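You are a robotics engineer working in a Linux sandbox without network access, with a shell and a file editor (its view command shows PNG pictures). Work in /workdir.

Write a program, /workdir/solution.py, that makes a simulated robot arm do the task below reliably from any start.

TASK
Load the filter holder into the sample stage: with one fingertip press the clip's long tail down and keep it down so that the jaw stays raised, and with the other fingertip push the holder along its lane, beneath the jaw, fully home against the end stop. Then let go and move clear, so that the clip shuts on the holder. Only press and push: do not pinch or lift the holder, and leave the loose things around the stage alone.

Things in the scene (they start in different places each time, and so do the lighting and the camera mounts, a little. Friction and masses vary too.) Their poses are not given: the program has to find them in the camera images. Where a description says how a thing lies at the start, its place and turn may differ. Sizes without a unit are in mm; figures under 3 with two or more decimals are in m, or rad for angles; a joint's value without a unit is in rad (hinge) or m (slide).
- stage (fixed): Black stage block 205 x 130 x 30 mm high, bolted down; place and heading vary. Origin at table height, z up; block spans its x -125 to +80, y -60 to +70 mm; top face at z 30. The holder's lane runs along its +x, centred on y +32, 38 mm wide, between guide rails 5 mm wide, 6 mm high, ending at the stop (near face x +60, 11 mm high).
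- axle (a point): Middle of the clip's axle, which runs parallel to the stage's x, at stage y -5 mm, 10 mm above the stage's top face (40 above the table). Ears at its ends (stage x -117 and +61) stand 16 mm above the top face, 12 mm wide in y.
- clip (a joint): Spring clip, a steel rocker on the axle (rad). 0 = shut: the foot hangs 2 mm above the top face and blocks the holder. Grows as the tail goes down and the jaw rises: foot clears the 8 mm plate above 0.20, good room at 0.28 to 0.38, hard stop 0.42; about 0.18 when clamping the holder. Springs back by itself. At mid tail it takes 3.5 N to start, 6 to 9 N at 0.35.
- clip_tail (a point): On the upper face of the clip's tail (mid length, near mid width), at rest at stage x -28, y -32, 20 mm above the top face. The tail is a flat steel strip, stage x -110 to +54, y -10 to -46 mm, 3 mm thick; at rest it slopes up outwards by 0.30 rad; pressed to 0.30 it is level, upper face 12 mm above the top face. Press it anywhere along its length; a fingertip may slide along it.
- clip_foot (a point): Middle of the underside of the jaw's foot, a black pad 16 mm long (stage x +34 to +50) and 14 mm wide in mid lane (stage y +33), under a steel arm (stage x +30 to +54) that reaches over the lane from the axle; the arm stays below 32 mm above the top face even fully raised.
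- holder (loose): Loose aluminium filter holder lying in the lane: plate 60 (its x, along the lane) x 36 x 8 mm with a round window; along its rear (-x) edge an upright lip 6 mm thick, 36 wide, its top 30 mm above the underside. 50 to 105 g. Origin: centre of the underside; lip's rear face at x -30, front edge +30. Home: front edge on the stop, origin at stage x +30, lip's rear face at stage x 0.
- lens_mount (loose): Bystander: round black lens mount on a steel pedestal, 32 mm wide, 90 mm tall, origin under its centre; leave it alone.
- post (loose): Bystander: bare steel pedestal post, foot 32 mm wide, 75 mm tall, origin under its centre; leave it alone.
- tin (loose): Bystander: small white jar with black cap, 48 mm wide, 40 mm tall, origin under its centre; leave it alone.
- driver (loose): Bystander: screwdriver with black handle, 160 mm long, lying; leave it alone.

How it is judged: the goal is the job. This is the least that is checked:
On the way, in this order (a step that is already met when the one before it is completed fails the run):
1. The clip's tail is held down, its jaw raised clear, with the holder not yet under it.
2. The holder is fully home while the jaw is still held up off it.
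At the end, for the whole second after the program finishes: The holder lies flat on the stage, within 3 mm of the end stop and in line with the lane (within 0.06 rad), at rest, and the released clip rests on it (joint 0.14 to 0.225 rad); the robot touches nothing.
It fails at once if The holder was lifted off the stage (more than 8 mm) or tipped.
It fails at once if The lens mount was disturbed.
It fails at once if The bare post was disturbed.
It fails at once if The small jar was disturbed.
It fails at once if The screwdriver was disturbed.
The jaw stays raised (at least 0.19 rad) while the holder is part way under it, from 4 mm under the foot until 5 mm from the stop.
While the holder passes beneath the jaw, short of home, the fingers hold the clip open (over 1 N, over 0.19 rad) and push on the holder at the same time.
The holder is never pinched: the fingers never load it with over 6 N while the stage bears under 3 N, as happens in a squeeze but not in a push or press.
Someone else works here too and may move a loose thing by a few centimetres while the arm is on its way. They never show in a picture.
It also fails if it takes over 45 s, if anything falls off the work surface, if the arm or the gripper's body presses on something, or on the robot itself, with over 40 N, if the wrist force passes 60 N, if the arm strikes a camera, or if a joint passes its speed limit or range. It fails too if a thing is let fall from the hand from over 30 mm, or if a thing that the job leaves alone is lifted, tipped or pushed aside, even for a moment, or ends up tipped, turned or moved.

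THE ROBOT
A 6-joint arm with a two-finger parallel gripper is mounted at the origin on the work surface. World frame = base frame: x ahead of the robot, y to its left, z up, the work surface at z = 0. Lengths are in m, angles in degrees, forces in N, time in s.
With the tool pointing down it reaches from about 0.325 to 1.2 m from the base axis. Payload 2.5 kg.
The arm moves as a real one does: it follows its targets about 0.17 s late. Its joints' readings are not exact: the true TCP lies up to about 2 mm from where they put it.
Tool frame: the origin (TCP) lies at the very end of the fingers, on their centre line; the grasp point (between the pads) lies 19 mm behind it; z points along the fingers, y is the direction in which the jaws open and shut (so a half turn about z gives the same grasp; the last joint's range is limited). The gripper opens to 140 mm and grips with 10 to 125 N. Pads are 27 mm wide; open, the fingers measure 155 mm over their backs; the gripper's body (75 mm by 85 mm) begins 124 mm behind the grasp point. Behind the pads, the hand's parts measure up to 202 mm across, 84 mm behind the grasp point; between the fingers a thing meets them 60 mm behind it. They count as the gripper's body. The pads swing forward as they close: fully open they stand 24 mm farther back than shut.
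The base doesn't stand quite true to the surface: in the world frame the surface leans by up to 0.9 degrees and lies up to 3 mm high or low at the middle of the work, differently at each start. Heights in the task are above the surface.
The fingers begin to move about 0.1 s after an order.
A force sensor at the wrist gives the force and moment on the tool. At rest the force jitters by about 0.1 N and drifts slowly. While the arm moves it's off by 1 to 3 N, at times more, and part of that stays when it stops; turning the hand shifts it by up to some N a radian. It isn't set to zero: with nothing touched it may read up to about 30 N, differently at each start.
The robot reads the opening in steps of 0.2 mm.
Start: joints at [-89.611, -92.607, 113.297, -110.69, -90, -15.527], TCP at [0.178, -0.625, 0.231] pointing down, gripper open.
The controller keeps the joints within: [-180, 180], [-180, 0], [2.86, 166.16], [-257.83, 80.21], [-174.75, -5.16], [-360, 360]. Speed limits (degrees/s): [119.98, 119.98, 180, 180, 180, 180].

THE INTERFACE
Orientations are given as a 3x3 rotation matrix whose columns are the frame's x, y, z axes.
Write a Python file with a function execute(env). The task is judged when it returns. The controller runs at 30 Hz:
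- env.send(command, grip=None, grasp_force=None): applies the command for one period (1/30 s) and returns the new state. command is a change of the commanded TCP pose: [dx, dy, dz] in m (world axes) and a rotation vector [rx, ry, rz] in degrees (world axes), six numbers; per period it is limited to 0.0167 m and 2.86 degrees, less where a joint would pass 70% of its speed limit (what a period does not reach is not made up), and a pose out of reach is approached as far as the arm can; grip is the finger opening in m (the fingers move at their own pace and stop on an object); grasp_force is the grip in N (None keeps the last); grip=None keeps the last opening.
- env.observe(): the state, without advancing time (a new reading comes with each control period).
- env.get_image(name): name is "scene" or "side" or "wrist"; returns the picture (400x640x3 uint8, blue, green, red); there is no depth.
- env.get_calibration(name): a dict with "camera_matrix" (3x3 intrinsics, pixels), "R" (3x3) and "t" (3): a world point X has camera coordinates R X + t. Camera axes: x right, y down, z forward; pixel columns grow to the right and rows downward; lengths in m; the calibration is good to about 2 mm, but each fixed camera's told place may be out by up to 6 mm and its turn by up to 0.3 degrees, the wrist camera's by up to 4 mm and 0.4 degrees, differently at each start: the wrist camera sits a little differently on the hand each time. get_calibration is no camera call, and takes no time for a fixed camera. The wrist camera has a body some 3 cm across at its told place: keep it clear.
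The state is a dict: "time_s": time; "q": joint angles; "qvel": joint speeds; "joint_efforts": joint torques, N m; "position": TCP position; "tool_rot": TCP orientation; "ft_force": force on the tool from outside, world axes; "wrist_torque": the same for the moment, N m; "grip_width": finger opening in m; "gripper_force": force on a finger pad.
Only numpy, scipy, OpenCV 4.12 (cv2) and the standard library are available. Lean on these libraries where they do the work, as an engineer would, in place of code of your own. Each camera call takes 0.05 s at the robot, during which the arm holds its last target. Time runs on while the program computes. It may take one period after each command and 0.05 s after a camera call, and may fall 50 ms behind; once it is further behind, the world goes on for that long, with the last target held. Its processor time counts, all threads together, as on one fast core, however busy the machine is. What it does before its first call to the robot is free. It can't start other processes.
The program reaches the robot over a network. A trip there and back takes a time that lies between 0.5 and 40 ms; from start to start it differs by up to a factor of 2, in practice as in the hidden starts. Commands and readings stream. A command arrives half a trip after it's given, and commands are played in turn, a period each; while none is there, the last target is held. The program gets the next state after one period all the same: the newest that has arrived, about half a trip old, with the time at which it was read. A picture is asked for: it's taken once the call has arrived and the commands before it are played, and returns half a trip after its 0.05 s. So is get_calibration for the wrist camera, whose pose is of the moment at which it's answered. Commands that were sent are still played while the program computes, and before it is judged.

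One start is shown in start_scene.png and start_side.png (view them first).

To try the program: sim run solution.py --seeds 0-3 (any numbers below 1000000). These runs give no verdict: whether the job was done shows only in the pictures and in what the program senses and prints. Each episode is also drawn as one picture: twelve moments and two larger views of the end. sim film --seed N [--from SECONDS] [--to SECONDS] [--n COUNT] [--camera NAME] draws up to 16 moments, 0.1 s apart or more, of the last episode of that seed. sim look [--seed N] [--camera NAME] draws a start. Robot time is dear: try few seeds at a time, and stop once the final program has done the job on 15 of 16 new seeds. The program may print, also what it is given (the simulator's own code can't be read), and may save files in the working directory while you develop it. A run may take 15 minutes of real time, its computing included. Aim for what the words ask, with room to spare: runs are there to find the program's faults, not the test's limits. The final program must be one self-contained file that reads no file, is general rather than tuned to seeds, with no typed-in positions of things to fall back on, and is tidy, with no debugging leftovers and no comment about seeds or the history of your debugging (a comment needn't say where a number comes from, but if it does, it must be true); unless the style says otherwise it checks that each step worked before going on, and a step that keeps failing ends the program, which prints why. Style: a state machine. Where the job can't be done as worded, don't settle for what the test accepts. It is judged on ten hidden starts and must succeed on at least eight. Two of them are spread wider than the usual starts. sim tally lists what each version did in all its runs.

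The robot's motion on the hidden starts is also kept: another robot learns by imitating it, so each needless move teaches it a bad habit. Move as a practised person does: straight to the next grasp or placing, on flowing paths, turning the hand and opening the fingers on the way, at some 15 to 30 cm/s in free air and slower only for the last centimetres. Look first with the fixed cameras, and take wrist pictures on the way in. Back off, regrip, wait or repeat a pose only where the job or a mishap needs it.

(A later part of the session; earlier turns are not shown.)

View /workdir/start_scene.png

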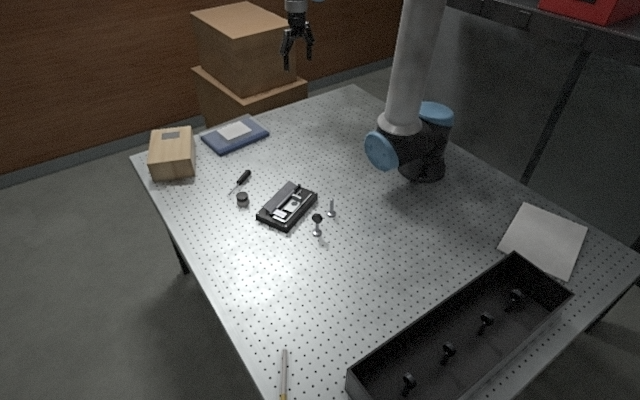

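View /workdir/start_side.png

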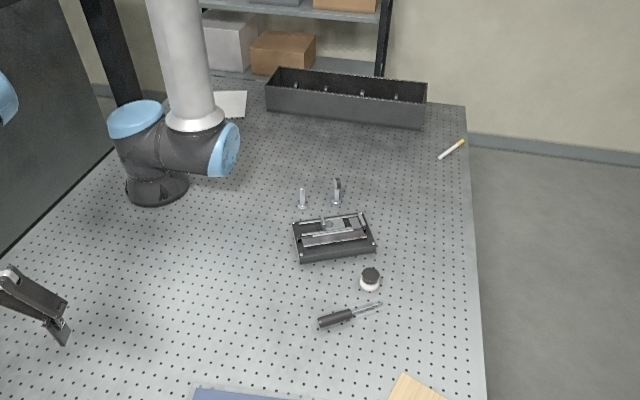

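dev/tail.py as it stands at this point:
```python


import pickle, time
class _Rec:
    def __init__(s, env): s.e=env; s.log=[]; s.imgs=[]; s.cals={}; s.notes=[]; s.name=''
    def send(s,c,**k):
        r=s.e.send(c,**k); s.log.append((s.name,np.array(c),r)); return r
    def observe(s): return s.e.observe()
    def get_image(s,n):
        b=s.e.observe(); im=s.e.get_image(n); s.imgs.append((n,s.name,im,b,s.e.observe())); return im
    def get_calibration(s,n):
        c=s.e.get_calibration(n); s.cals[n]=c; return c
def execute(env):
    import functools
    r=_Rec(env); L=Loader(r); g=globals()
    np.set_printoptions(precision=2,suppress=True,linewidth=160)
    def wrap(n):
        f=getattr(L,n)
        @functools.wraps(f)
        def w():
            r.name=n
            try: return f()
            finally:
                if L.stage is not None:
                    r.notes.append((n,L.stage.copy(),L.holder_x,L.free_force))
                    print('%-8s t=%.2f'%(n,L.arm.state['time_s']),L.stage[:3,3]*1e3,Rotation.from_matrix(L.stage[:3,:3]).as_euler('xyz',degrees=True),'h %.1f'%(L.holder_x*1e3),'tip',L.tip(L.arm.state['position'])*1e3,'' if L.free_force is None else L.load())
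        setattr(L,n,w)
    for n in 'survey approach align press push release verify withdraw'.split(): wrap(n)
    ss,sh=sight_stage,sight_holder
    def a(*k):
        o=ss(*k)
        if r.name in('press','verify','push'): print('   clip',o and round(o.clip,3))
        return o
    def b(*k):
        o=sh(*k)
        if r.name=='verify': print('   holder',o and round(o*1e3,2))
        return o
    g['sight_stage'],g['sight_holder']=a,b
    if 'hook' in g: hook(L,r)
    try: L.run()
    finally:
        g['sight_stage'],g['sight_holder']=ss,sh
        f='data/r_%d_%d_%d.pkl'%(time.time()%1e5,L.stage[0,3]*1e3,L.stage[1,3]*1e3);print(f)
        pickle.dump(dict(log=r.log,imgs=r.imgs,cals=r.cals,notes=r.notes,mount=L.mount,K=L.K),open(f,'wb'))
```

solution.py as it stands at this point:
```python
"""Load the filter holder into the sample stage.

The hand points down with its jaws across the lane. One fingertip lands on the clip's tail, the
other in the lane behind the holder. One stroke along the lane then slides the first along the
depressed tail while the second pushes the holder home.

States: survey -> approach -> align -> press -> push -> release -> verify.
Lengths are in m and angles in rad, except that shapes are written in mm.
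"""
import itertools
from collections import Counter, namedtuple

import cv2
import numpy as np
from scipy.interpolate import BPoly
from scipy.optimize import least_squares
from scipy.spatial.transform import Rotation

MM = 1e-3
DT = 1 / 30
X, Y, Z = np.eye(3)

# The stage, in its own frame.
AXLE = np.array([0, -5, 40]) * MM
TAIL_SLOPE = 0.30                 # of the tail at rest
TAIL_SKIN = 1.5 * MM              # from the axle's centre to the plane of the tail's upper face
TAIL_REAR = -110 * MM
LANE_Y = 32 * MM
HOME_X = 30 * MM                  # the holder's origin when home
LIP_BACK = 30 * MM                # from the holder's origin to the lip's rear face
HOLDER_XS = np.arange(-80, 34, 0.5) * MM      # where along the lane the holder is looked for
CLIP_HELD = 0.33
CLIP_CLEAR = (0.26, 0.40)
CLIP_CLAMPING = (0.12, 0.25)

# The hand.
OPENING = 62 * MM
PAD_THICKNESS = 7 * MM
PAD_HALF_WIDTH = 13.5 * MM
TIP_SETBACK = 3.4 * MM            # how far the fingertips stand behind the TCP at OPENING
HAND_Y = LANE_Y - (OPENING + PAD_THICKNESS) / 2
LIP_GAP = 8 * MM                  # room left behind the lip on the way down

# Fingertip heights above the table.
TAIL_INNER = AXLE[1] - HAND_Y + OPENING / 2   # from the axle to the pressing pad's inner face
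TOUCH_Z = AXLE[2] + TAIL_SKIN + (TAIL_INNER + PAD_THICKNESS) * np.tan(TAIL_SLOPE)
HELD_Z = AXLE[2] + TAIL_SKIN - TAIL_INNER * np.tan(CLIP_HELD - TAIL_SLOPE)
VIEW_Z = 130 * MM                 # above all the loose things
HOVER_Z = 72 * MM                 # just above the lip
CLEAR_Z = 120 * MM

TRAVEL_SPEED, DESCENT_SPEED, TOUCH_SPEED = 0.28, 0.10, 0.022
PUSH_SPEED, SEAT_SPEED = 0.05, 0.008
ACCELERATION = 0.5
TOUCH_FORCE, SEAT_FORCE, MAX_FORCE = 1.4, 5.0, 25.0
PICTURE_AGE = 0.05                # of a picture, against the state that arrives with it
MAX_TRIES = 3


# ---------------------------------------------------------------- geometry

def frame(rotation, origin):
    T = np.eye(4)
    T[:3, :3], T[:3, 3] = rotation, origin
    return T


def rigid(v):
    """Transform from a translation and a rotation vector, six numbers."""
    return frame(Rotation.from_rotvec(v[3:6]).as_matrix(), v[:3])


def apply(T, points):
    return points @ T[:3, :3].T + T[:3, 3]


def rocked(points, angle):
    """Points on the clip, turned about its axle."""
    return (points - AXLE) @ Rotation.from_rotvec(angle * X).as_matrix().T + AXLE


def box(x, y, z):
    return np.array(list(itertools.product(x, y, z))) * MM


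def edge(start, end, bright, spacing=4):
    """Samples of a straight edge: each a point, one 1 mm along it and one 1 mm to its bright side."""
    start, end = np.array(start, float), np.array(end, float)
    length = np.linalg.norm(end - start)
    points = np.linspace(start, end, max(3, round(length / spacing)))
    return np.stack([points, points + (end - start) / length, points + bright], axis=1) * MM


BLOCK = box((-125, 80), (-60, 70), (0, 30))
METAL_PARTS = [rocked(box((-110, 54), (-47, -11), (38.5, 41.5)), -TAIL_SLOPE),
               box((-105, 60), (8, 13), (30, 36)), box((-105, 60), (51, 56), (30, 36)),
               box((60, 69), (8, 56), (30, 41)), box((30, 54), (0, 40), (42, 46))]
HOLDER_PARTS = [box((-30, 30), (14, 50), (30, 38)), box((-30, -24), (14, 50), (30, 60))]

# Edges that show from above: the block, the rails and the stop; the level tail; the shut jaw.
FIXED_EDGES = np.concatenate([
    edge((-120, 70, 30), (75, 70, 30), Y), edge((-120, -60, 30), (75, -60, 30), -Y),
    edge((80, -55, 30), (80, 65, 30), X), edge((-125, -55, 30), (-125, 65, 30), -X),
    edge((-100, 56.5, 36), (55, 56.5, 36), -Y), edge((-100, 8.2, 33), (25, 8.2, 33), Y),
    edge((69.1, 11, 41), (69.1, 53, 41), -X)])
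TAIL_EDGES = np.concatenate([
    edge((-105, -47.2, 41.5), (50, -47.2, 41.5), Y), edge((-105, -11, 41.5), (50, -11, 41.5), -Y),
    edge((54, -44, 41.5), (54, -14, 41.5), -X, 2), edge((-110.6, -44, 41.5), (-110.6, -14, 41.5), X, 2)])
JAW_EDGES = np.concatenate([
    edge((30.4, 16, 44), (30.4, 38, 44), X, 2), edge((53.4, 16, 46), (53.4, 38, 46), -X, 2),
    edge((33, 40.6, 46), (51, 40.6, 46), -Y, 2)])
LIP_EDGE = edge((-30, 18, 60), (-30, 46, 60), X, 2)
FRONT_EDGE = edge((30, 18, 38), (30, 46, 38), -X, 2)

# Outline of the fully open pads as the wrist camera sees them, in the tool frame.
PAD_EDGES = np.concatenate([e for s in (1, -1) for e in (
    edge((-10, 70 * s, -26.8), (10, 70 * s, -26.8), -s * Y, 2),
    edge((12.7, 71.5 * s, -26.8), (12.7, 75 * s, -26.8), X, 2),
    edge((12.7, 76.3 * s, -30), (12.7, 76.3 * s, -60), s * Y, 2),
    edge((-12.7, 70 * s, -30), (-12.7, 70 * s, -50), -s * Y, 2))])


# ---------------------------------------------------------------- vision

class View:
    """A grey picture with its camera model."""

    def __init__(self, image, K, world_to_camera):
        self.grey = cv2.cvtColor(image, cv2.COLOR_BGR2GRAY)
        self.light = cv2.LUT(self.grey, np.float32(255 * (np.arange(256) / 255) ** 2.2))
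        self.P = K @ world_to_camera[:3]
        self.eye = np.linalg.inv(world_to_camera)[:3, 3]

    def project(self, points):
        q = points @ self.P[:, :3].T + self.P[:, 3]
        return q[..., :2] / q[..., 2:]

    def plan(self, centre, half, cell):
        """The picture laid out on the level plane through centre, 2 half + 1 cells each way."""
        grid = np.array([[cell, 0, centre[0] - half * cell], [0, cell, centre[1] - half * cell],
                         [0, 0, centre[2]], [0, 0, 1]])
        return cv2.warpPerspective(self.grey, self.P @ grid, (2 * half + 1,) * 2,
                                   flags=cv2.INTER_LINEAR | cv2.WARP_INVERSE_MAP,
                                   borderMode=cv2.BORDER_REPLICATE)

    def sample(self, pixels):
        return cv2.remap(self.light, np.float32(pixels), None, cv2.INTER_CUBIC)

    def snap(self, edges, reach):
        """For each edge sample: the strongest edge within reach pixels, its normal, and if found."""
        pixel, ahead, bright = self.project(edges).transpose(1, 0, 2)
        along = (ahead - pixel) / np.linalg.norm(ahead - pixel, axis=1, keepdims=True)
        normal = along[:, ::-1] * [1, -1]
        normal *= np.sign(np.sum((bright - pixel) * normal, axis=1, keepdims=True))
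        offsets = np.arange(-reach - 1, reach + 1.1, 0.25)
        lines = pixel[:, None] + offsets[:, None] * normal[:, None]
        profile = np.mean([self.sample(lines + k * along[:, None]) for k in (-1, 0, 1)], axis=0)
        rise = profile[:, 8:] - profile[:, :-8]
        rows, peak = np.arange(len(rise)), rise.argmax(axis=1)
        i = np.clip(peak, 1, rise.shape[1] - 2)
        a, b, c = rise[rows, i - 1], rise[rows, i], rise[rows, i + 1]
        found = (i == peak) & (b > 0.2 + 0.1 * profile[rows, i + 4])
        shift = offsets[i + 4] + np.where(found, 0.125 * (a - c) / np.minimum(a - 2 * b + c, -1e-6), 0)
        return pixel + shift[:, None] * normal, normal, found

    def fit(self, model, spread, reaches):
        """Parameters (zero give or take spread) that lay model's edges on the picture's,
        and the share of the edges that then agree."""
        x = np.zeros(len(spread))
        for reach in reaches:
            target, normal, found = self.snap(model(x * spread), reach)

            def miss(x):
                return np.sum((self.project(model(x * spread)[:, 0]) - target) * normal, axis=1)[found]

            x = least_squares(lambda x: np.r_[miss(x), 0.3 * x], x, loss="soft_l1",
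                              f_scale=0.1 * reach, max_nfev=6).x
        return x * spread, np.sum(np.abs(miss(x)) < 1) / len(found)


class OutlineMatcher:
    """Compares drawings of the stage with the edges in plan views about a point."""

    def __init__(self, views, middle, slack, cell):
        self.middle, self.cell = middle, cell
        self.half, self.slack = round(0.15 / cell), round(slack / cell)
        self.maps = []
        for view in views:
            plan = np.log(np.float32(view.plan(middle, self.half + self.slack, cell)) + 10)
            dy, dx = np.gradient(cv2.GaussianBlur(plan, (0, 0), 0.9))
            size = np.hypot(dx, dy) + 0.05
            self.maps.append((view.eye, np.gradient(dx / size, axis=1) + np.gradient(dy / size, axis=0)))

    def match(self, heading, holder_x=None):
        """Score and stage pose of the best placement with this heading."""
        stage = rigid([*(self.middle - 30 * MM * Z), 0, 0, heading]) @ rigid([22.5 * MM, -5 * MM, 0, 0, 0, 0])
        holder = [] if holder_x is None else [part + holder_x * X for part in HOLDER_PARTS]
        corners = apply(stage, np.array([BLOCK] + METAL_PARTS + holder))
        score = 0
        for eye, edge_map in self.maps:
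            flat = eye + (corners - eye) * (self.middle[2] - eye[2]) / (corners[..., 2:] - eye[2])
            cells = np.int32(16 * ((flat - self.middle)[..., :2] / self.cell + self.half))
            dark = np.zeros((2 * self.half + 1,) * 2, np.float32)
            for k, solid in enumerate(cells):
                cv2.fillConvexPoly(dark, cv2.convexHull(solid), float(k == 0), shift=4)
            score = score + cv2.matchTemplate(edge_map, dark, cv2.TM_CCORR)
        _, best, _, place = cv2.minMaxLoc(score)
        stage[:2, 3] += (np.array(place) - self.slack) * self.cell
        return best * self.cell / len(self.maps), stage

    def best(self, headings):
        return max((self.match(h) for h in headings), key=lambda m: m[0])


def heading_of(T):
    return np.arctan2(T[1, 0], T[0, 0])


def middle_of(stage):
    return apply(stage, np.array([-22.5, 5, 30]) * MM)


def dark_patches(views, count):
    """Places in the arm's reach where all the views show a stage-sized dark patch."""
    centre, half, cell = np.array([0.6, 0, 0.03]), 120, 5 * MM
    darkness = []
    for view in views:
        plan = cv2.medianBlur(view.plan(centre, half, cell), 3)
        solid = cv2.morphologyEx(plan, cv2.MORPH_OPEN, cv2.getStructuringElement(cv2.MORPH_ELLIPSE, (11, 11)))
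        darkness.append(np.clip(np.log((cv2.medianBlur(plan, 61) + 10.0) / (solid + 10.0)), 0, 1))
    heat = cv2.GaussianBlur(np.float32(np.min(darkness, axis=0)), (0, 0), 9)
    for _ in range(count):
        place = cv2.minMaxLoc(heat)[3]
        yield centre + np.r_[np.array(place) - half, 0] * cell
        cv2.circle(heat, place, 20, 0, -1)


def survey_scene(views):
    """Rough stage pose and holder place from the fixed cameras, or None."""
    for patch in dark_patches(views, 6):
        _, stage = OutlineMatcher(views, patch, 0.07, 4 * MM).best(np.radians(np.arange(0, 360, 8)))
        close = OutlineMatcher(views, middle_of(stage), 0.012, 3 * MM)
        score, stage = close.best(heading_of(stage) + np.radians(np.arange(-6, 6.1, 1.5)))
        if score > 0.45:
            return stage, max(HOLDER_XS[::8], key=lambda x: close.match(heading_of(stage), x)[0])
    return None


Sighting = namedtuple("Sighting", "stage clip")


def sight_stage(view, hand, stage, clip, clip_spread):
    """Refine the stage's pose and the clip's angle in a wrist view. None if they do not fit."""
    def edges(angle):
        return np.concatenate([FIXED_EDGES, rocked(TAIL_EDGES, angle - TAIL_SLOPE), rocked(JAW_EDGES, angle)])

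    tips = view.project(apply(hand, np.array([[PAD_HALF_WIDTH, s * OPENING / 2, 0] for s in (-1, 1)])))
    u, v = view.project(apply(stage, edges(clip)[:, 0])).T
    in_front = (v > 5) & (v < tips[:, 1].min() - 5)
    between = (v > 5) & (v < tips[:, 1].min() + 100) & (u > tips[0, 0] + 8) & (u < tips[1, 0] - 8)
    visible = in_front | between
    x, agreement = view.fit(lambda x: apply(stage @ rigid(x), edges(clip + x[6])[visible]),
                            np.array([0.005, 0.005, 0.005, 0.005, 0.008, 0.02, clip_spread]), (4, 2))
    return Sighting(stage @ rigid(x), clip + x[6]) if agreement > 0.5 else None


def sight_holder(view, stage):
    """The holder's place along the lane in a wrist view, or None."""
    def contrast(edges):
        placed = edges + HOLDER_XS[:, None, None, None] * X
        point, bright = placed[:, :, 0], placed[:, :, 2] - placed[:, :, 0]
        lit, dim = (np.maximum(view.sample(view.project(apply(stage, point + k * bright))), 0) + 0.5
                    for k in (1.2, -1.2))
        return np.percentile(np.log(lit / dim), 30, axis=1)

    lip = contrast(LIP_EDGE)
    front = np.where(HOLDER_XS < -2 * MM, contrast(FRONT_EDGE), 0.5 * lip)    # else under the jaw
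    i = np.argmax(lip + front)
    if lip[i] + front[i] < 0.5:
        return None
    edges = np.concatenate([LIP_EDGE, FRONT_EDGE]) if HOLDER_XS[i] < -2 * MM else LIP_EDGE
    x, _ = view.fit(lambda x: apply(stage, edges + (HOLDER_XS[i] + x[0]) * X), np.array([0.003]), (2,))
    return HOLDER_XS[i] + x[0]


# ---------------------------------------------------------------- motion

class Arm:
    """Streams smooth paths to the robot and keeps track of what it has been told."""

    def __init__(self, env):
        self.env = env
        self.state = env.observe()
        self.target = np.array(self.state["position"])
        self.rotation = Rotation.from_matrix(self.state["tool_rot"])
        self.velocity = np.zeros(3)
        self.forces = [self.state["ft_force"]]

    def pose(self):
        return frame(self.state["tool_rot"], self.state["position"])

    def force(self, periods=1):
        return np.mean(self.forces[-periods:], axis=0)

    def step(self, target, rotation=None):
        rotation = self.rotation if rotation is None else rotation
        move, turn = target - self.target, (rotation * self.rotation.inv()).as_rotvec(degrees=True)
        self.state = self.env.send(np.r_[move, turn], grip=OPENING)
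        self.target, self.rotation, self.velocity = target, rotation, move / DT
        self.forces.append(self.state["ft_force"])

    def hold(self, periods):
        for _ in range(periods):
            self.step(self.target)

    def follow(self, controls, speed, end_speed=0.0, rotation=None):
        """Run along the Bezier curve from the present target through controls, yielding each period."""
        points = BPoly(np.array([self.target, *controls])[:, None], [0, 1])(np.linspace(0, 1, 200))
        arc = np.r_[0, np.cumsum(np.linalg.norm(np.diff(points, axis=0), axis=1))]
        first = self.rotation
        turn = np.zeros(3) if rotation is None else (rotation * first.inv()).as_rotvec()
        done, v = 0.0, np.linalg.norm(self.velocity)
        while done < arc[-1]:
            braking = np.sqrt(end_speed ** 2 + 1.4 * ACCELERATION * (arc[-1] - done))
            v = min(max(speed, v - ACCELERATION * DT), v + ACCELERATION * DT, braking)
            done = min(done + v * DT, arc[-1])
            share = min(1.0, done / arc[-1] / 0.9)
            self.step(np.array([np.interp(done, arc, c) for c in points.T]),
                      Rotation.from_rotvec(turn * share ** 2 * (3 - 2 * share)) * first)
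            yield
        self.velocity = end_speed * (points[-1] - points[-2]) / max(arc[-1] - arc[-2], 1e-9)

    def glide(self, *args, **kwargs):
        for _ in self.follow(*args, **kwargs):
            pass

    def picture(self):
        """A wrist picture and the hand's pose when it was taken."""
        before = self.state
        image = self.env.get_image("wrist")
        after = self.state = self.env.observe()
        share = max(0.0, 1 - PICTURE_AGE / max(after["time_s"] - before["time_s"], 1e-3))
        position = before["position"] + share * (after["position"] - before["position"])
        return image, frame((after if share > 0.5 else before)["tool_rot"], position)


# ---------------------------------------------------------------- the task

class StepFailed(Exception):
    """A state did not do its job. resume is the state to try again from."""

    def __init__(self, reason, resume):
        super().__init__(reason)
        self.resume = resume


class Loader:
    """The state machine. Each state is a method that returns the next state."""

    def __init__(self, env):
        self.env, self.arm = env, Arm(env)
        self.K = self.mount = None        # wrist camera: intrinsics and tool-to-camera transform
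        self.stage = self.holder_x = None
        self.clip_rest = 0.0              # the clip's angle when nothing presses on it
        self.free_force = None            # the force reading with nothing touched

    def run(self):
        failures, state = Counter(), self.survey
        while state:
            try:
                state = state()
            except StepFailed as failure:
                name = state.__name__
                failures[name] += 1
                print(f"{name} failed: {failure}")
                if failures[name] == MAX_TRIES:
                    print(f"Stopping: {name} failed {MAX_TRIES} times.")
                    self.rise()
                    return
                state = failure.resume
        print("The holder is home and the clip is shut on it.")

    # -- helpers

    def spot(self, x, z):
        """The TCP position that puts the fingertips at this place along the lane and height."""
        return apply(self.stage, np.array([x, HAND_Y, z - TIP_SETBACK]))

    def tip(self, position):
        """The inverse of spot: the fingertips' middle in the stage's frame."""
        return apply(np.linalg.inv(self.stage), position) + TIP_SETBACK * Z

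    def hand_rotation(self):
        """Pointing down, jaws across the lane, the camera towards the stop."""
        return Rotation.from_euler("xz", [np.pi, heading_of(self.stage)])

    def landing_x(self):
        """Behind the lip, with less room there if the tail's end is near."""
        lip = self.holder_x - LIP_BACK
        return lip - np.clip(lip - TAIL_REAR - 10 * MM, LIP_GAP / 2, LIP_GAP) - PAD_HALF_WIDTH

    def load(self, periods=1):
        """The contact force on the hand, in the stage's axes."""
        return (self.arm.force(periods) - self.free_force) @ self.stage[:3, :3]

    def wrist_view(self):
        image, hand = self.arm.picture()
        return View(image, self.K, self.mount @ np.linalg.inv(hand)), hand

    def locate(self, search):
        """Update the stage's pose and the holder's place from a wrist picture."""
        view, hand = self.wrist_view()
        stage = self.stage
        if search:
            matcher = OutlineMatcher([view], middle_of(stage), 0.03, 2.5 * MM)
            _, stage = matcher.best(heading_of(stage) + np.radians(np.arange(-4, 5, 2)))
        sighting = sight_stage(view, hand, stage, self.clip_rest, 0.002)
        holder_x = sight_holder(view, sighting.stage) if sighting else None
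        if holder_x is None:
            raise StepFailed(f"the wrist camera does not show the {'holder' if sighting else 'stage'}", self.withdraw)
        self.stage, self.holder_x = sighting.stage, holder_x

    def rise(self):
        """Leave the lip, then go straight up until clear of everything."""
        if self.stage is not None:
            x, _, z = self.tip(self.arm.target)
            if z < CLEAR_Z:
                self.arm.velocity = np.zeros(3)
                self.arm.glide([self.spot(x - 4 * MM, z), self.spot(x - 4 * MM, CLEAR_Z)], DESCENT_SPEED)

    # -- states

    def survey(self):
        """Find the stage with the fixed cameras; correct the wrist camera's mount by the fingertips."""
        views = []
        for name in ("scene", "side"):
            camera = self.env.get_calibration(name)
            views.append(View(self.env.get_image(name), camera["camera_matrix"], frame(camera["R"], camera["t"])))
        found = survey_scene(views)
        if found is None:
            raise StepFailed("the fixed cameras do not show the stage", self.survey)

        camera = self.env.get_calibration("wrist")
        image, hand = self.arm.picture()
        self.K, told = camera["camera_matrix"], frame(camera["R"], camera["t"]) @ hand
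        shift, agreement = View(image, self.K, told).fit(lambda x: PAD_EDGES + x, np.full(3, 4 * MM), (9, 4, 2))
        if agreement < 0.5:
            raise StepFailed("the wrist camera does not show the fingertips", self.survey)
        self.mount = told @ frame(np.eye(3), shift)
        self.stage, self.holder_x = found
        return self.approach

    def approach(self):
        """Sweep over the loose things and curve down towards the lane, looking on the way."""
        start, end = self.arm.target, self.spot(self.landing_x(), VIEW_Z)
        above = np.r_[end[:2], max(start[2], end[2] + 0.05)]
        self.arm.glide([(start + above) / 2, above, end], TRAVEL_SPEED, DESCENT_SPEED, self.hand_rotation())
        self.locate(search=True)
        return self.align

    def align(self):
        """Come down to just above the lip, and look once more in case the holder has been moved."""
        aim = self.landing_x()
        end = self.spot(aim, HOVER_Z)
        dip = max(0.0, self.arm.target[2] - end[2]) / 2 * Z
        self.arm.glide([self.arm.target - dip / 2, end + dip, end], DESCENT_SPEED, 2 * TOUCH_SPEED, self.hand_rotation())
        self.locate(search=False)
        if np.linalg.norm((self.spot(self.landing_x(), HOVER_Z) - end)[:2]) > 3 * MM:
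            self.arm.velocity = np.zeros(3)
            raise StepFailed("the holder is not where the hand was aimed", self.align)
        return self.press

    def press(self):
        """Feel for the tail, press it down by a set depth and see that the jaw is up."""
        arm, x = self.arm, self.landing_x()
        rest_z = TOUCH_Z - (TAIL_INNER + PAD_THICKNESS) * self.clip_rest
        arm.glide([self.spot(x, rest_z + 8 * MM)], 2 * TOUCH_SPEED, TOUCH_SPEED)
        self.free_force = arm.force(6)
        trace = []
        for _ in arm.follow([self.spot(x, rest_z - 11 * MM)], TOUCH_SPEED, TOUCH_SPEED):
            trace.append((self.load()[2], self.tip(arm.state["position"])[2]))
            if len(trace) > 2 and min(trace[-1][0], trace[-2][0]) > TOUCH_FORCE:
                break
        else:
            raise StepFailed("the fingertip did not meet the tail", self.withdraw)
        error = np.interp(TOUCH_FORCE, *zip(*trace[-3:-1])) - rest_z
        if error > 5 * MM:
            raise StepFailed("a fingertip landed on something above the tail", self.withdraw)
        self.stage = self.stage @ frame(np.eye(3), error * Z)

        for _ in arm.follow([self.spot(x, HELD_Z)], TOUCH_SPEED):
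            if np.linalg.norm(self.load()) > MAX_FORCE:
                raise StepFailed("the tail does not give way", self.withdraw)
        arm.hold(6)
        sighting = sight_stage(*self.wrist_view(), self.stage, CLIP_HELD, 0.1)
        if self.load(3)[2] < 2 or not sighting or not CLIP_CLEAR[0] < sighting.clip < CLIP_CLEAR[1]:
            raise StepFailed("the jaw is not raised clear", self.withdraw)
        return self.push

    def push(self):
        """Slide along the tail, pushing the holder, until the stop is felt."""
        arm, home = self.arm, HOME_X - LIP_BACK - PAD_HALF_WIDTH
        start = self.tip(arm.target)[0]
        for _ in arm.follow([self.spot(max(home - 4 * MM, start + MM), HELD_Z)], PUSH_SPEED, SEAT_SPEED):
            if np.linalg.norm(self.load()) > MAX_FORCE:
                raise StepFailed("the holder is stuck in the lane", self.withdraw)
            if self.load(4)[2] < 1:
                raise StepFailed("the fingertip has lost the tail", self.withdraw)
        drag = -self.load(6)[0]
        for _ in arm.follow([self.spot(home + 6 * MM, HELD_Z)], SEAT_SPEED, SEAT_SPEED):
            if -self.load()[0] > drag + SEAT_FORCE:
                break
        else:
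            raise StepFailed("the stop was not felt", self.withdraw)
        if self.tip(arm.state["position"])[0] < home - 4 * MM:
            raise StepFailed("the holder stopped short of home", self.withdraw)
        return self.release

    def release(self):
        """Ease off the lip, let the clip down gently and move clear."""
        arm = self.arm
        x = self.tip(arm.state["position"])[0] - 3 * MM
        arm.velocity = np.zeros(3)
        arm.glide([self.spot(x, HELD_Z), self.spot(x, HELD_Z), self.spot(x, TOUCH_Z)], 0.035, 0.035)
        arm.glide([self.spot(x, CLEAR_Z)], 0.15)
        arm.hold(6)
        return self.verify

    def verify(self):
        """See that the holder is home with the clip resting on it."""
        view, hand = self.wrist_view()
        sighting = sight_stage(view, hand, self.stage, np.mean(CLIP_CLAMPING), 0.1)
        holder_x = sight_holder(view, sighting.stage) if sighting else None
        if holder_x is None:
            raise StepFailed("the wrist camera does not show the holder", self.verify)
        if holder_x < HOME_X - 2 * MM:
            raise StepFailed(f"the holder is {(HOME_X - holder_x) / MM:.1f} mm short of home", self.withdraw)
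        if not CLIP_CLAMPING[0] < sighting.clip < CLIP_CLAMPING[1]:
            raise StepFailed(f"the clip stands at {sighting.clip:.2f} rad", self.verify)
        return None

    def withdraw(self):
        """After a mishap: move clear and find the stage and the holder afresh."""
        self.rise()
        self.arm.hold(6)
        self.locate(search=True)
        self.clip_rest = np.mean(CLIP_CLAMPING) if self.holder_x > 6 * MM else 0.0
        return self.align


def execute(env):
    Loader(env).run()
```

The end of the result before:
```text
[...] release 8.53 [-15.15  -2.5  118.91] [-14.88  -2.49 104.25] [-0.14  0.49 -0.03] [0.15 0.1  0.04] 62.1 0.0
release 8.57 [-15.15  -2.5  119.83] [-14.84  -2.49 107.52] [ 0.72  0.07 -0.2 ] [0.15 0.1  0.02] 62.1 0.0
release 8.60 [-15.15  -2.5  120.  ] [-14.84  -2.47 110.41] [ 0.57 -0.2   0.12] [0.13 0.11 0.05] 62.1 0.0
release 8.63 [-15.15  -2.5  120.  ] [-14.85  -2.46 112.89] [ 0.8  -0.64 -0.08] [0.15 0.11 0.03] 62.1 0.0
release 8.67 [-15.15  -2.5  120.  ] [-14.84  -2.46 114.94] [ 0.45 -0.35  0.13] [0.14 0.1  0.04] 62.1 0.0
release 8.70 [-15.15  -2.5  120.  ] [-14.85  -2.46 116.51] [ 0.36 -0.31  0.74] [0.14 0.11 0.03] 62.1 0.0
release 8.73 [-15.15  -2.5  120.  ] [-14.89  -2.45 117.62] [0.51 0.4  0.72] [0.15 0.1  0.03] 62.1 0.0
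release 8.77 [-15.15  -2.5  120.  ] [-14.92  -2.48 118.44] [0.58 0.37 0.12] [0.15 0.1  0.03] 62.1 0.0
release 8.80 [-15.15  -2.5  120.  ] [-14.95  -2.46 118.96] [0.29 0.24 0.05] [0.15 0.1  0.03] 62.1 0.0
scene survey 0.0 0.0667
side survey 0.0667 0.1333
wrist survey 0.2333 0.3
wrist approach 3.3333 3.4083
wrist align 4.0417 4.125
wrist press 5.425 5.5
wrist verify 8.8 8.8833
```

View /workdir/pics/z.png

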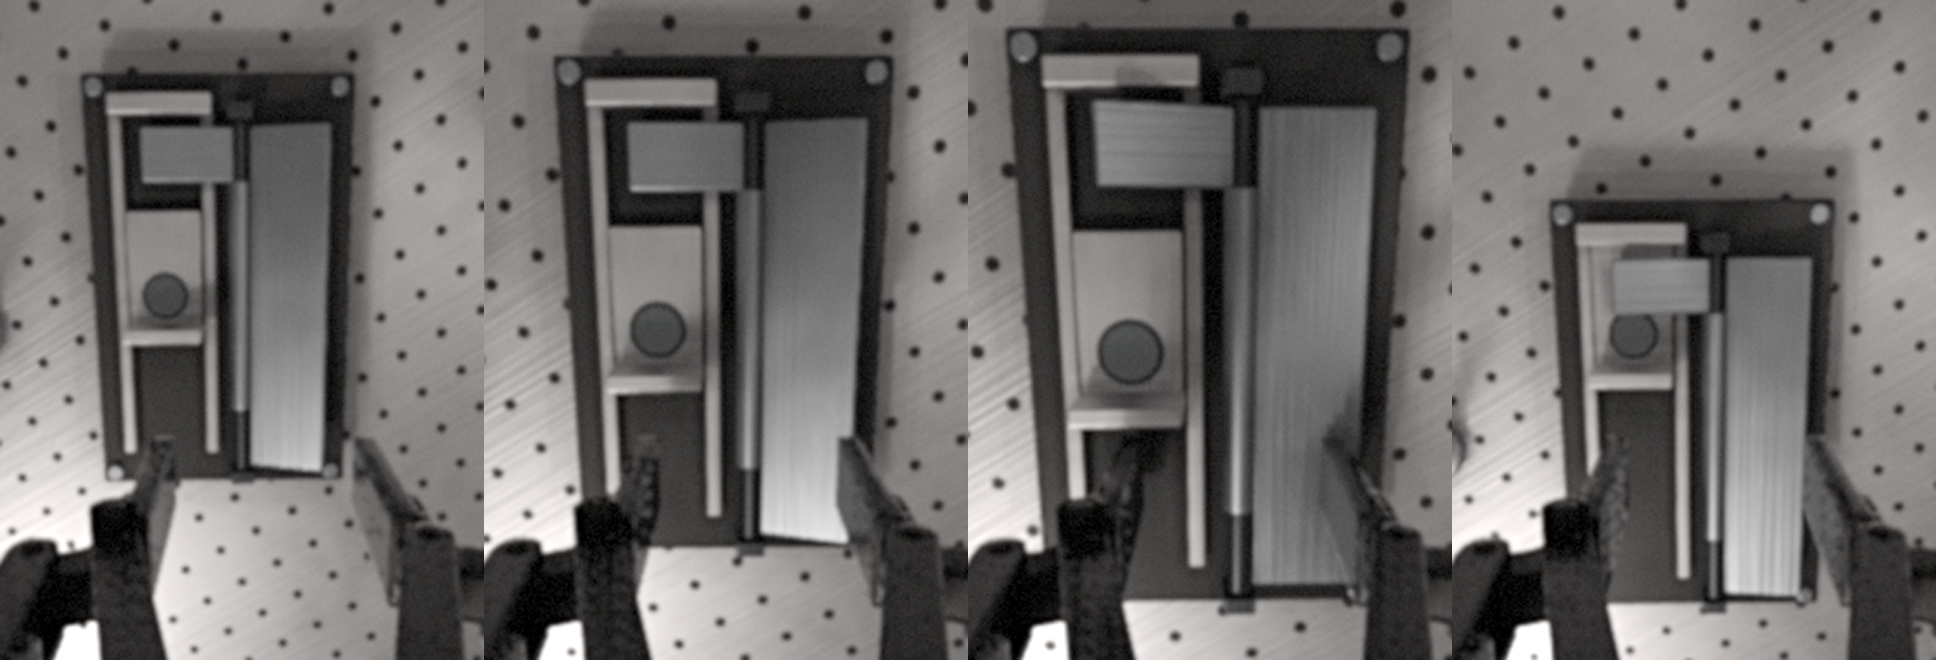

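```bash
cd /workdir; cat > dev/hook1.py <<'E'

def hook(L,r):
    def push():
        r.name='probe';a=L.arm;x=L.tip(a.target)[0]
        a.glide([L.spot(x,.046)],.02);
        for z in np.arange(45,35,-1)*MM:
            a.glide([L.spot(x,z)],.01);a.hold(8)
            a.glide([L.spot(x+.0015,z)],.01);a.hold(5);x+=.0015 if z*1e3%2<.5 or True else 0
            o=sight_stage(*L.wrist_view(),L.stage,.3,.1)
            print('z %.2f'%(L.tip(a.state['position'])[2]*1e3),L.load(3),a.state['gripper_force'],o and round(o.clip,3))
            if L.load(3)[2]>14: break
        L.rise()
    L.push=push
    lx=L.landing_x; L.landing_x=lambda:lx()-.016
E
cat solution.py dev/tail.py dev/hook1.py > dev/probe.py; sim run dev/probe.py --seeds 2-3
```

```text
seed 2: ran (15.28 s, 0.06 s of it while the program computed)
  peaks (forces smoothed over 0.04 s; joint_speed as a share of its limit): {'wrist_N': 33.29, 'joint_speed': 0.27}
  printed:
    survey   t=0.33 [ 604.16 -139.2     0.  ] [  0.    0.  -25.5] h -16.0 tip [-175.23 -621.94  234.64] 
    approach t=3.21 [ 601.96 -147.08   -4.72] [ -0.16   0.01 -25.8 ] h -19.4 tip [-85.38   1.03 146.6 ] 
    align    t=3.95 [ 601.88 -146.55   -4.4 ] [  0.29   0.33 -25.79] h -19.4 tip [-86.84  -1.94  80.57] 
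       clip 0.276
    press    t=5.37 [ 601.88 -146.55   -3.32] [  0.29   0.33 -25.79] h -19.4 tip [-86.65  -2.8   41.18] [-0.72 -3.11  5.33]
    z 45.05 [-2.63  0.01  3.65] 1.8670750306046102 0.165
    z 44.04 [-3.02  0.29  4.04] 1.9838258135860087 0.191
    z 43.04 [-3.27  0.    4.26] 2.115182338037016 0.215
    z 42.04 [-3.57  0.04  4.58] 2.4074104370481564 0.243
    z 41.05 [-3.89 -0.21  5.36] 2.737667292021797 0.288
    z 40.07 [-4.39 -0.23  5.83] 2.9050506241765106 0.338
    z 39.06 [-4.78 -0.34  6.06] 3.055330673851131 0.385
    z 38.06 [-4.55 -0.5   6.58] 3.2037966851930832 0.422
    z 37.25 [-16.95  -0.86  25.73] 12.342500608647242 0.434
    The holder is home and the clip is shut on it.
    data/r_17431_601_-146.pkl
seed 3: ran (14.78 s, 0.06 s of it while the program computed)
  peaks (forces smoothed over 0.04 s; joint_speed as a share of its limit): {'wrist_N': 22.61, 'joint_speed': 0.26}
  printed:
    survey   t=0.31 [ 606.85 -183.02   -0.  ] [0. 0. 5.] h -36.0 tip [-465.47 -403.02  234.6 ] 
    approach t=2.89 [ 603.42 -180.83   -4.51] [ 0.38 -0.53  5.36] h -33.9 tip [-101.2    -5.98  147.7 ] 
    align    t=3.67 [ 603.59 -180.95   -4.15] [ 0.35 -0.64  5.37] h -33.8 tip [-101.33   -2.35   78.19] 
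       clip 0.266
    press    t=5.09 [ 603.58 -180.96   -3.12] [ 0.35 -0.64  5.37] h -33.8 tip [-101.01   -3.17   41.39] [-0.97 -3.13  4.63]
    z 45.15 [-2.74 -0.63  3.58] 1.8858103864113218 0.179
    z 44.12 [-3.17 -0.17  3.74] 2.012476851050451 0.204
    z 43.14 [-3.42 -0.42  4.01] 2.1692320533111342 0.229
    z 42.16 [-3.76 -0.57  4.6 ] 2.3973598197335377 0.261
    z 41.15 [-3.99 -0.48  5.01] 2.64373357524164 0.293
    z 40.21 [-4.41 -0.82  5.37] 2.833555061622519 0.324
    z 39.19 [-4.75 -0.84  5.44] 2.993904133072647 0.367
    z 38.24 [-4.95 -0.95  5.82] 3.1384661728225183 0.408
    z 37.48 [-11.31  -0.01  16.23] 8.818398764706217 0.414
    The holder is home and the clip is shut on it.
    data/r_17426_603_-180.pkl
seed 2 drawn, picture: /workdir/pics/film_20_2.png
seed 3 drawn, picture: /workdir/pics/film_20_3.png
2 run
```

```bash
cd /workdir; python - <<'E'
s=open('solution.py').read()
def R(a,b):
    global s
    assert s.count(a)==1,a
    s=s.replace(a,b)
R("CLIP_CLEAR = (0.26, 0.40)\nCLIP_CLAMPING = (0.12, 0.25)","CLIP_CLEAR = (0.25, 0.39)         # readings taken to mean that the jaw is raised clear\nCLIP_CLAMPING = (0.11, 0.25)      # and that it rests on the holder")
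R("HOME_X = 30 * MM                  # the holder's origin when home\n","HOME_X = 30 * MM                  # the holder's origin when home\nHOME_TOLERANCE = 2.5 * MM\nUNDER_JAW_X = 5 * MM              # beyond this the holder is under the jaw's foot\n")
R("PAD_HALF_WIDTH = 13.5 * MM\n","PAD_HALF_WIDTH = 12.5 * MM        # from the fingertip's middle to where it meets the lip\nPAD_GIVE = 0.4 * MM               # depth lost under the clip's load\n")
R("np.tan(CLIP_HELD - TAIL_SLOPE)\n","np.tan(CLIP_HELD - TAIL_SLOPE) - PAD_GIVE\n")
R("CLEAR_Z = 120 * MM\n","CLEAR_Z = 120 * MM\nSWEEP_RADIUS = 0.52               # the approach bows out towards this distance from the base\n")
R("0.05, 0.008\n","0.05, 0.007\n")
R("1.4, 5.0, 25.0","1.4, 4.0, 25.0")
R("LIP_EDGE = edge((-30, 18, 60), (-30, 46, 60), X, 2)","LIP_EDGE = edge((-30.4, 18, 60), (-30.4, 46, 60), X, 2)")
R('''    def locate(self, search):
        """Update the stage's pose and the holder's place from a wrist picture."""''','''    def locate(self, search, clip_spread=0.002):
        """Update the stage's pose and the holder's place from a wrist picture."""''')
R("self.clip_rest, 0.002)","self.clip_rest, clip_spread)")
R('''(9, 4, 2))
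        if agreement < 0.5:
            raise StepFailed("the wrist camera does not show the fingertips", self.survey)
        self.mount = told @ frame(np.eye(3), shift)
''','''(10, 5, 2))
        self.mount = told @ frame(np.eye(3), shift) if agreement > 0.6 else told
''')
R('''        self.arm.glide([(start + above) / 2, above, end],''','''        midway = (start + above) / 2
        midway[:2] *= max(1.0, SWEEP_RADIUS / np.linalg.norm(midway[:2]))
        self.arm.glide([midway, above, end],''')
R('''        aim = self.landing_x()
        end = self.spot(aim, HOVER_Z)''','''        end = self.spot(self.landing_x(), HOVER_Z)''')
a=s.index("        return self.press\n");b=s.index("    def release(self)")
s=s[:a]+'''        return self.touch

    def touch(self):
        """Feel for the tail. Where it is met fixes the stage's height."""
        arm, x = self.arm, self.landing_x()
        rest_z = TOUCH_Z - (TAIL_INNER + PAD_THICKNESS) * self.clip_rest
        arm.glide([self.spot(x, TOUCH_Z + 8 * MM)], 2 * TOUCH_SPEED, TOUCH_SPEED)
        self.free_force = arm.force(6)
        forces, heights = [], []
        for _ in arm.follow([self.spot(x, rest_z - 10 * MM)], TOUCH_SPEED, TOUCH_SPEED):
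            forces.append(self.load()[2])
            heights.append(self.tip(arm.state["position"])[2])
            if len(forces) > 3 and min(forces[-3:]) > TOUCH_FORCE:
                break
        else:
            raise StepFailed("the fingertip did not meet the tail", self.withdraw)
        error = np.mean(heights[-4:-2]) - rest_z
        if error > 5.5 * MM:
            raise StepFailed("a fingertip landed on something above the tail", self.withdraw)
        self.stage = self.stage @ frame(np.eye(3), error * Z)
        return self.press

    def press(self):
        """Press the tail down and see that the jaw is up."""
        arm = self.arm
        for _ in arm.follow([self.spot(self.landing_x(), HELD_Z)], TOUCH_SPEED):
            if np.linalg.norm(self.load()) > MAX_FORCE:
                raise StepFailed("the tail does not give way", self.withdraw)
        arm.hold(5)
        sighting = sight_stage(*self.wrist_view(), self.stage, CLIP_HELD, 0.1)
        if sighting is None:
            raise StepFailed("the wrist camera does not show the clip", self.press)
        if self.load(3)[2] < TOUCH_FORCE:
            raise StepFailed("the fingertip has lost the tail", self.withdraw)
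        if not CLIP_CLEAR[0] < sighting.clip < CLIP_CLEAR[1]:
            correction = np.clip((sighting.clip - CLIP_HELD) * TAIL_INNER, -3 * MM, 3 * MM)
            self.stage = self.stage @ frame(np.eye(3), correction * Z)
            raise StepFailed(f"the clip is held at {sighting.clip:.2f} rad", self.press)
        return self.push

    def push(self):
        """Slide along the tail, pushing the holder, until the stop is felt."""
        arm, home = self.arm, HOME_X - LIP_BACK - PAD_HALF_WIDTH

        def watch():
            if np.linalg.norm(self.load()) > MAX_FORCE:
                raise StepFailed("the holder is stuck in the lane", self.withdraw)
            if self.load(6)[2] < 1:
                raise StepFailed("the fingertip has lost the tail", self.withdraw)

        near = max(home - 3.5 * MM, self.tip(arm.target)[0] + MM)
        for _ in arm.follow([self.spot(near, HELD_Z)], PUSH_SPEED, SEAT_SPEED):
            watch()
        drag = -self.load(6)[0]
        for _ in arm.follow([self.spot(home + 7 * MM, HELD_Z)], SEAT_SPEED, SEAT_SPEED):
            x = self.tip(arm.state["position"])[0]
            if -self.load()[0] > drag + SEAT_FORCE and x > home - 4 * MM:
                arm.step(self.spot(x, HELD_Z))      # take back the target's lead over the hand
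                return self.release
            watch()
        raise StepFailed("the stop was not felt", self.withdraw)

'''+s[b:]
R("holder_x < HOME_X - 2 * MM","holder_x < HOME_X - HOME_TOLERANCE")
R('''        self.locate(search=True)
        self.clip_rest = np.mean(CLIP_CLAMPING) if self.holder_x > 6 * MM else 0.0
        return self.align''','''        self.locate(search=True, clip_spread=0.1)
        self.clip_rest = np.mean(CLIP_CLAMPING) if self.holder_x > UNDER_JAW_X else 0.0
        return self.verify if self.holder_x > HOME_X - HOME_TOLERANCE else self.align''')
R("align -> press -> push -> release -> verify.","align -> touch -> press -> push -> release -> verify,\nand withdraw after a mishap.")
R("            if z < CLEAR_Z:","            if z < CLEAR_Z - MM:")
open('solution.py','w').write(s)
E
python - <<'E'
s=open('/workdir/dev/tail.py').read()
s=s.replace("align press push","align touch press push").replace("print('%-8s","if n not in ('release','verify'): print('%-8s")
open('/workdir/dev/tail.py','w').write(s)
E
cat solution.py dev/tail.py > dev/rec.py; sim run dev/rec.py --seeds 12-19 | grep -v drawn
```

```text
seed 12: ran (10.79 s, 0.07 s of it while the program computed)
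  peaks (forces smoothed over 0.04 s; joint_speed as a share of its limit): {'wrist_N': 20.36, 'joint_speed': 0.29}
  printed:
    survey   t=0.30 [643.54  96.78   0.  ] [  0.    0.  -19.5] h -24.0 tip [-197.63 -835.79  234.63] 
    approach t=3.95 [644.31  95.54  -2.74] [  1.42  -0.42 -20.21] h -26.2 tip [-74.49  -2.95 143.63] 
    align    t=4.70 [644.12  94.81  -2.13] [  1.19  -0.45 -20.14] h -26.2 tip [-76.67  -1.74  78.11] 
    touch    t=5.47 [644.07  94.76   0.87] [  1.19  -0.45 -20.14] h -26.2 tip [-76.62  -2.51  50.73] [-0.68 -1.45  3.06]
       clip 0.275
    press    t=6.01 [644.07  94.76   0.87] [  1.19  -0.45 -20.14] h -26.2 tip [-76.46  -2.7   40.82] [-0.24 -3.14  5.1 ]
    push     t=8.07 [644.07  94.76   0.87] [  1.19  -0.45 -20.14] h -26.2 tip [-12.58  -2.46  40.16] [-12.94  -1.02  12.17]
       clip 0.14
       holder 30.38
    The holder is home and the clip is shut on it.
    data/r_17579_644_94.pkl
seed 13: ran (10.87 s, 0.07 s of it while the program computed)
  peaks (forces smoothed over 0.04 s; joint_speed as a share of its limit): {'wrist_N': 17.37, 'joint_speed': 0.32}
  printed:
    survey   t=0.35 [548.53 104.53   0.  ] [  0.    0.  -14.5] h -36.0 tip [-175.82 -799.09  234.62] 
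    approach t=3.87 [550.55 103.75  -2.19] [ -0.25   0.37 -14.98] h -34.1 tip [-88.8   -8.18 143.19] 
    align    t=4.58 [550.21 104.36  -1.92] [ -0.2    0.34 -14.94] h -34.0 tip [-84.31  -2.99  80.4 ] 
    touch    t=5.42 [550.22 104.36  -0.22] [ -0.2    0.34 -14.94] h -34.0 tip [-84.44  -2.57  50.72] [-0.29 -0.66  2.76]
       clip 0.287
    press    t=5.97 [550.22 104.36  -0.22] [ -0.2    0.34 -14.94] h -34.0 tip [-84.22  -2.7   40.82] [-0.13 -2.42  5.29]
    push     t=8.13 [550.22 104.36  -0.22] [ -0.2    0.34 -14.94] h -34.0 tip [-12.73  -2.46  40.15] [-10.72  -0.2   10.53]
       clip 0.149
       holder 30.25
    The holder is home and the clip is shut on it.
    data/r_17580_550_104.pkl
seed 14: stopped at 1.03 s: the program stopped with an error, or used up its computing time (1.03 s, 0.6 s of it while the program computed)
  peaks (forces smoothed over 0.04 s; joint_speed as a share of its limit): {'wrist_N': 0.03, 'joint_speed': 0.0}
  printed:
    Traceback (most recent call last):
      File "/workdir/dev/rec.py", line 613, in execute
        f='data/r_%d_%d_%d.pkl'%(time.time()%1e5,L.stage[0,3]*1e3,L.stage[1,3]*1e3);print(f)
                                                 ~~~~~~~^^^^^
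    TypeError: 'NoneType' object is not subscriptable
    survey failed: the fixed cameras do not show the stage
    survey failed: the fixed cameras do not show the stage
    survey failed: the fixed cameras do not show the stage
    Stopping: survey failed 3 times.
seed 15: ran (10.67 s, 0.07 s of it while the program computed)
  peaks (forces smoothed over 0.04 s; joint_speed as a share of its limit): {'wrist_N': 19.19, 'joint_speed': 0.28}
  printed:
    survey   t=0.34 [619.65  24.18   0.  ] [  0.    0.  -27.5] h -20.0 tip [ -91.74 -779.74  234.6 ] 
    approach t=3.76 [619.81  24.36  -6.88] [  1.93   0.94 -28.61] h -20.1 tip [-72.23  -3.44 147.53] 
    align    t=4.54 [619.71  23.16  -6.11] [  1.58   0.87 -28.63] h -20.0 tip [-71.18  -1.65  77.87] 
    touch    t=5.34 [619.71  23.08  -3.67] [  1.58   0.87 -28.63] h -20.0 tip [-70.31  -2.51  50.75] [ 0.02 -1.28  3.09]
       clip 0.294
    press    t=5.89 [619.71  23.08  -3.67] [  1.58   0.87 -28.63] h -20.0 tip [-70.09  -2.66  40.82] [-0.41 -3.64  5.4 ]
    push     t=7.92 [619.71  23.08  -3.67] [  1.58   0.87 -28.63] h -20.0 tip [-11.87  -2.44  40.14] [-12.68  -0.93  11.77]
       clip 0.146
       holder 30.28
    The holder is home and the clip is shut on it.
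    data/r_17584_619_23.pkl
seed 16: ran (10.73 s, 0.07 s of it while the program computed)
  peaks (forces smoothed over 0.04 s; joint_speed as a share of its limit): {'wrist_N': 21.5, 'joint_speed': 0.3}
  printed:
    survey   t=0.35 [569.37  27.36  -0.  ] [ 0.   0.  -9.5] h -24.0 tip [-278.07 -708.05  234.6 ] 
    approach t=3.60 [565.35  25.05  -1.09] [ 1.4   0.53 -9.43] h -18.6 tip [-72.64  -1.25 144.42] 
    align    t=4.33 [565.35  25.24  -1.39] [ 1.04  0.48 -9.41] h -18.6 tip [-69.2   -2.75  79.54] 
    touch    t=5.12 [565.37  25.18   1.81] [ 1.04  0.48 -9.41] h -18.6 tip [-68.95  -2.58  50.77] [-0.51 -1.01  3.17]
       clip 0.249
    press    t=5.67 [565.35  25.22  -0.51] [ 1.04  0.48 -9.41] h -18.6 tip [-68.73  -2.82  43.22] [-0.23 -3.35  4.27]
    press failed: the clip is held at 0.25 rad
       clip 0.341
    press    t=6.06 [565.35  25.22  -0.51] [ 1.04  0.48 -9.41] h -18.6 tip [-68.68  -2.86  40.89] [-0.96 -3.05  5.25]
    push     t=7.99 [565.35  25.22  -0.51] [ 1.04  0.48 -9.41] h -18.6 tip [-12.38  -2.55  40.11] [-13.56  -0.6   12.62]
       clip 0.113
       holder 30.3
    The holder is home and the clip is shut on it.
    data/r_17600_565_25.pkl
seed 17: ran (10.48 s, 0.07 s of it while the program computed)
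  peaks (forces smoothed over 0.04 s; joint_speed as a share of its limit): {'wrist_N': 17.02, 'joint_speed': 0.29}
  printed:
    survey   t=0.35 [581.59  -2.08  -0.  ] [ 0.  0. -8.] h -28.0 tip [-312.7  -673.06  234.61] 
    approach t=3.54 [580.26  -2.66  -0.59] [ 0.34 -0.32 -8.5 ] h -30.2 tip [-76.99  -5.28 141.8 ] 
    align    t=4.26 [580.27  -2.01  -0.53] [ 0.61 -0.22 -8.44] h -30.2 tip [-80.43  -2.65  79.91] 
    touch    t=5.12 [580.27  -2.02   0.45] [ 0.61 -0.22 -8.44] h -30.2 tip [-80.54  -2.64  50.73] [-0.73 -1.57  2.93]
       clip 0.286
    press    t=5.67 [580.27  -2.02   0.45] [ 0.61 -0.22 -8.44] h -30.2 tip [-80.28  -2.82  40.9 ] [-0.96 -3.08  5.29]
    push     t=7.74 [580.27  -2.02   0.45] [ 0.61 -0.22 -8.44] h -30.2 tip [-12.89  -2.56  40.18] [-10.67  -1.     9.9 ]
       clip 0.154
       holder 29.98
    The holder is home and the clip is shut on it.
    data/r_17624_580_-2.pkl
seed 18: ran (10.41 s, 0.06 s of it while the program computed)
  peaks (forces smoothed over 0.04 s; joint_speed as a share of its limit): {'wrist_N': 18.64, 'joint_speed': 0.3}
  printed:
    survey   t=0.31 [583.78  92.33   0.  ] [  0.   0. -27.] h -12.0 tip [ -35.66 -823.36  234.6 ] 
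    approach t=3.89 [581.93  84.04  -1.95] [  1.7   -0.6  -26.27] h -8.6 tip [-62.24   6.94 142.47] 
    align    t=4.64 [581.45  82.96  -1.39] [  1.29  -0.52 -26.34] h -8.8 tip [-59.47  -1.22  78.44] 
    touch    t=5.38 [581.38  82.9    2.34] [  1.29  -0.52 -26.34] h -8.8 tip [-59.17  -2.49  50.71] [-0.56 -0.64  3.31]
       clip 0.325
    press    t=5.92 [581.38  82.9    2.34] [  1.29  -0.52 -26.34] h -8.8 tip [-59.02  -2.67  40.77] [-0.74 -2.94  4.87]
    push     t=7.68 [581.38  82.9    2.34] [  1.29  -0.52 -26.34] h -8.8 tip [-12.06  -2.48  40.12] [-12.44  -0.6   12.14]
       clip 0.151
       holder 30.08
    The holder is home and the clip is shut on it.
    data/r_17629_581_82.pkl
seed 19: ran (10.41 s, 0.07 s of it while the program computed)
  peaks (forces smoothed over 0.04 s; joint_speed as a share of its limit): {'wrist_N': 16.84, 'joint_speed': 0.3}
  printed:
    survey   t=0.29 [578.39  18.87   0.  ] [  0.    0.  -28.5] h -28.0 tip [ -44.37 -756.85  234.6 ] 
    approach t=3.63 [583.44  18.47  -3.28] [  2.4   -0.3  -27.87] h -27.3 tip [-81.5   -1.52 144.68] 
    align    t=4.38 [582.74  17.65  -2.6 ] [  1.93  -0.42 -27.86] h -27.2 tip [-77.57  -1.68  79.2 ] 
    touch    t=5.14 [582.67  17.57   0.41] [  1.93  -0.42 -27.86] h -27.2 tip [-77.56  -2.53  50.69] [-0.24 -1.37  2.74]
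       clip 0.273
    press    t=5.68 [582.67  17.57   0.41] [  1.93  -0.42 -27.86] h -27.2 tip [-77.41  -2.68  40.79] [-0.46 -3.62  4.69]
    push     t=7.68 [582.67  17.57   0.41] [  1.93  -0.42 -27.86] h -27.2 tip [-12.88  -2.5   40.13] [-10.59  -1.11  10.1 ]
       clip 0.131
       holder 30.18
    The holder is home and the clip is shut on it.
    data/r_17636_582_17.pkl
8 run
```

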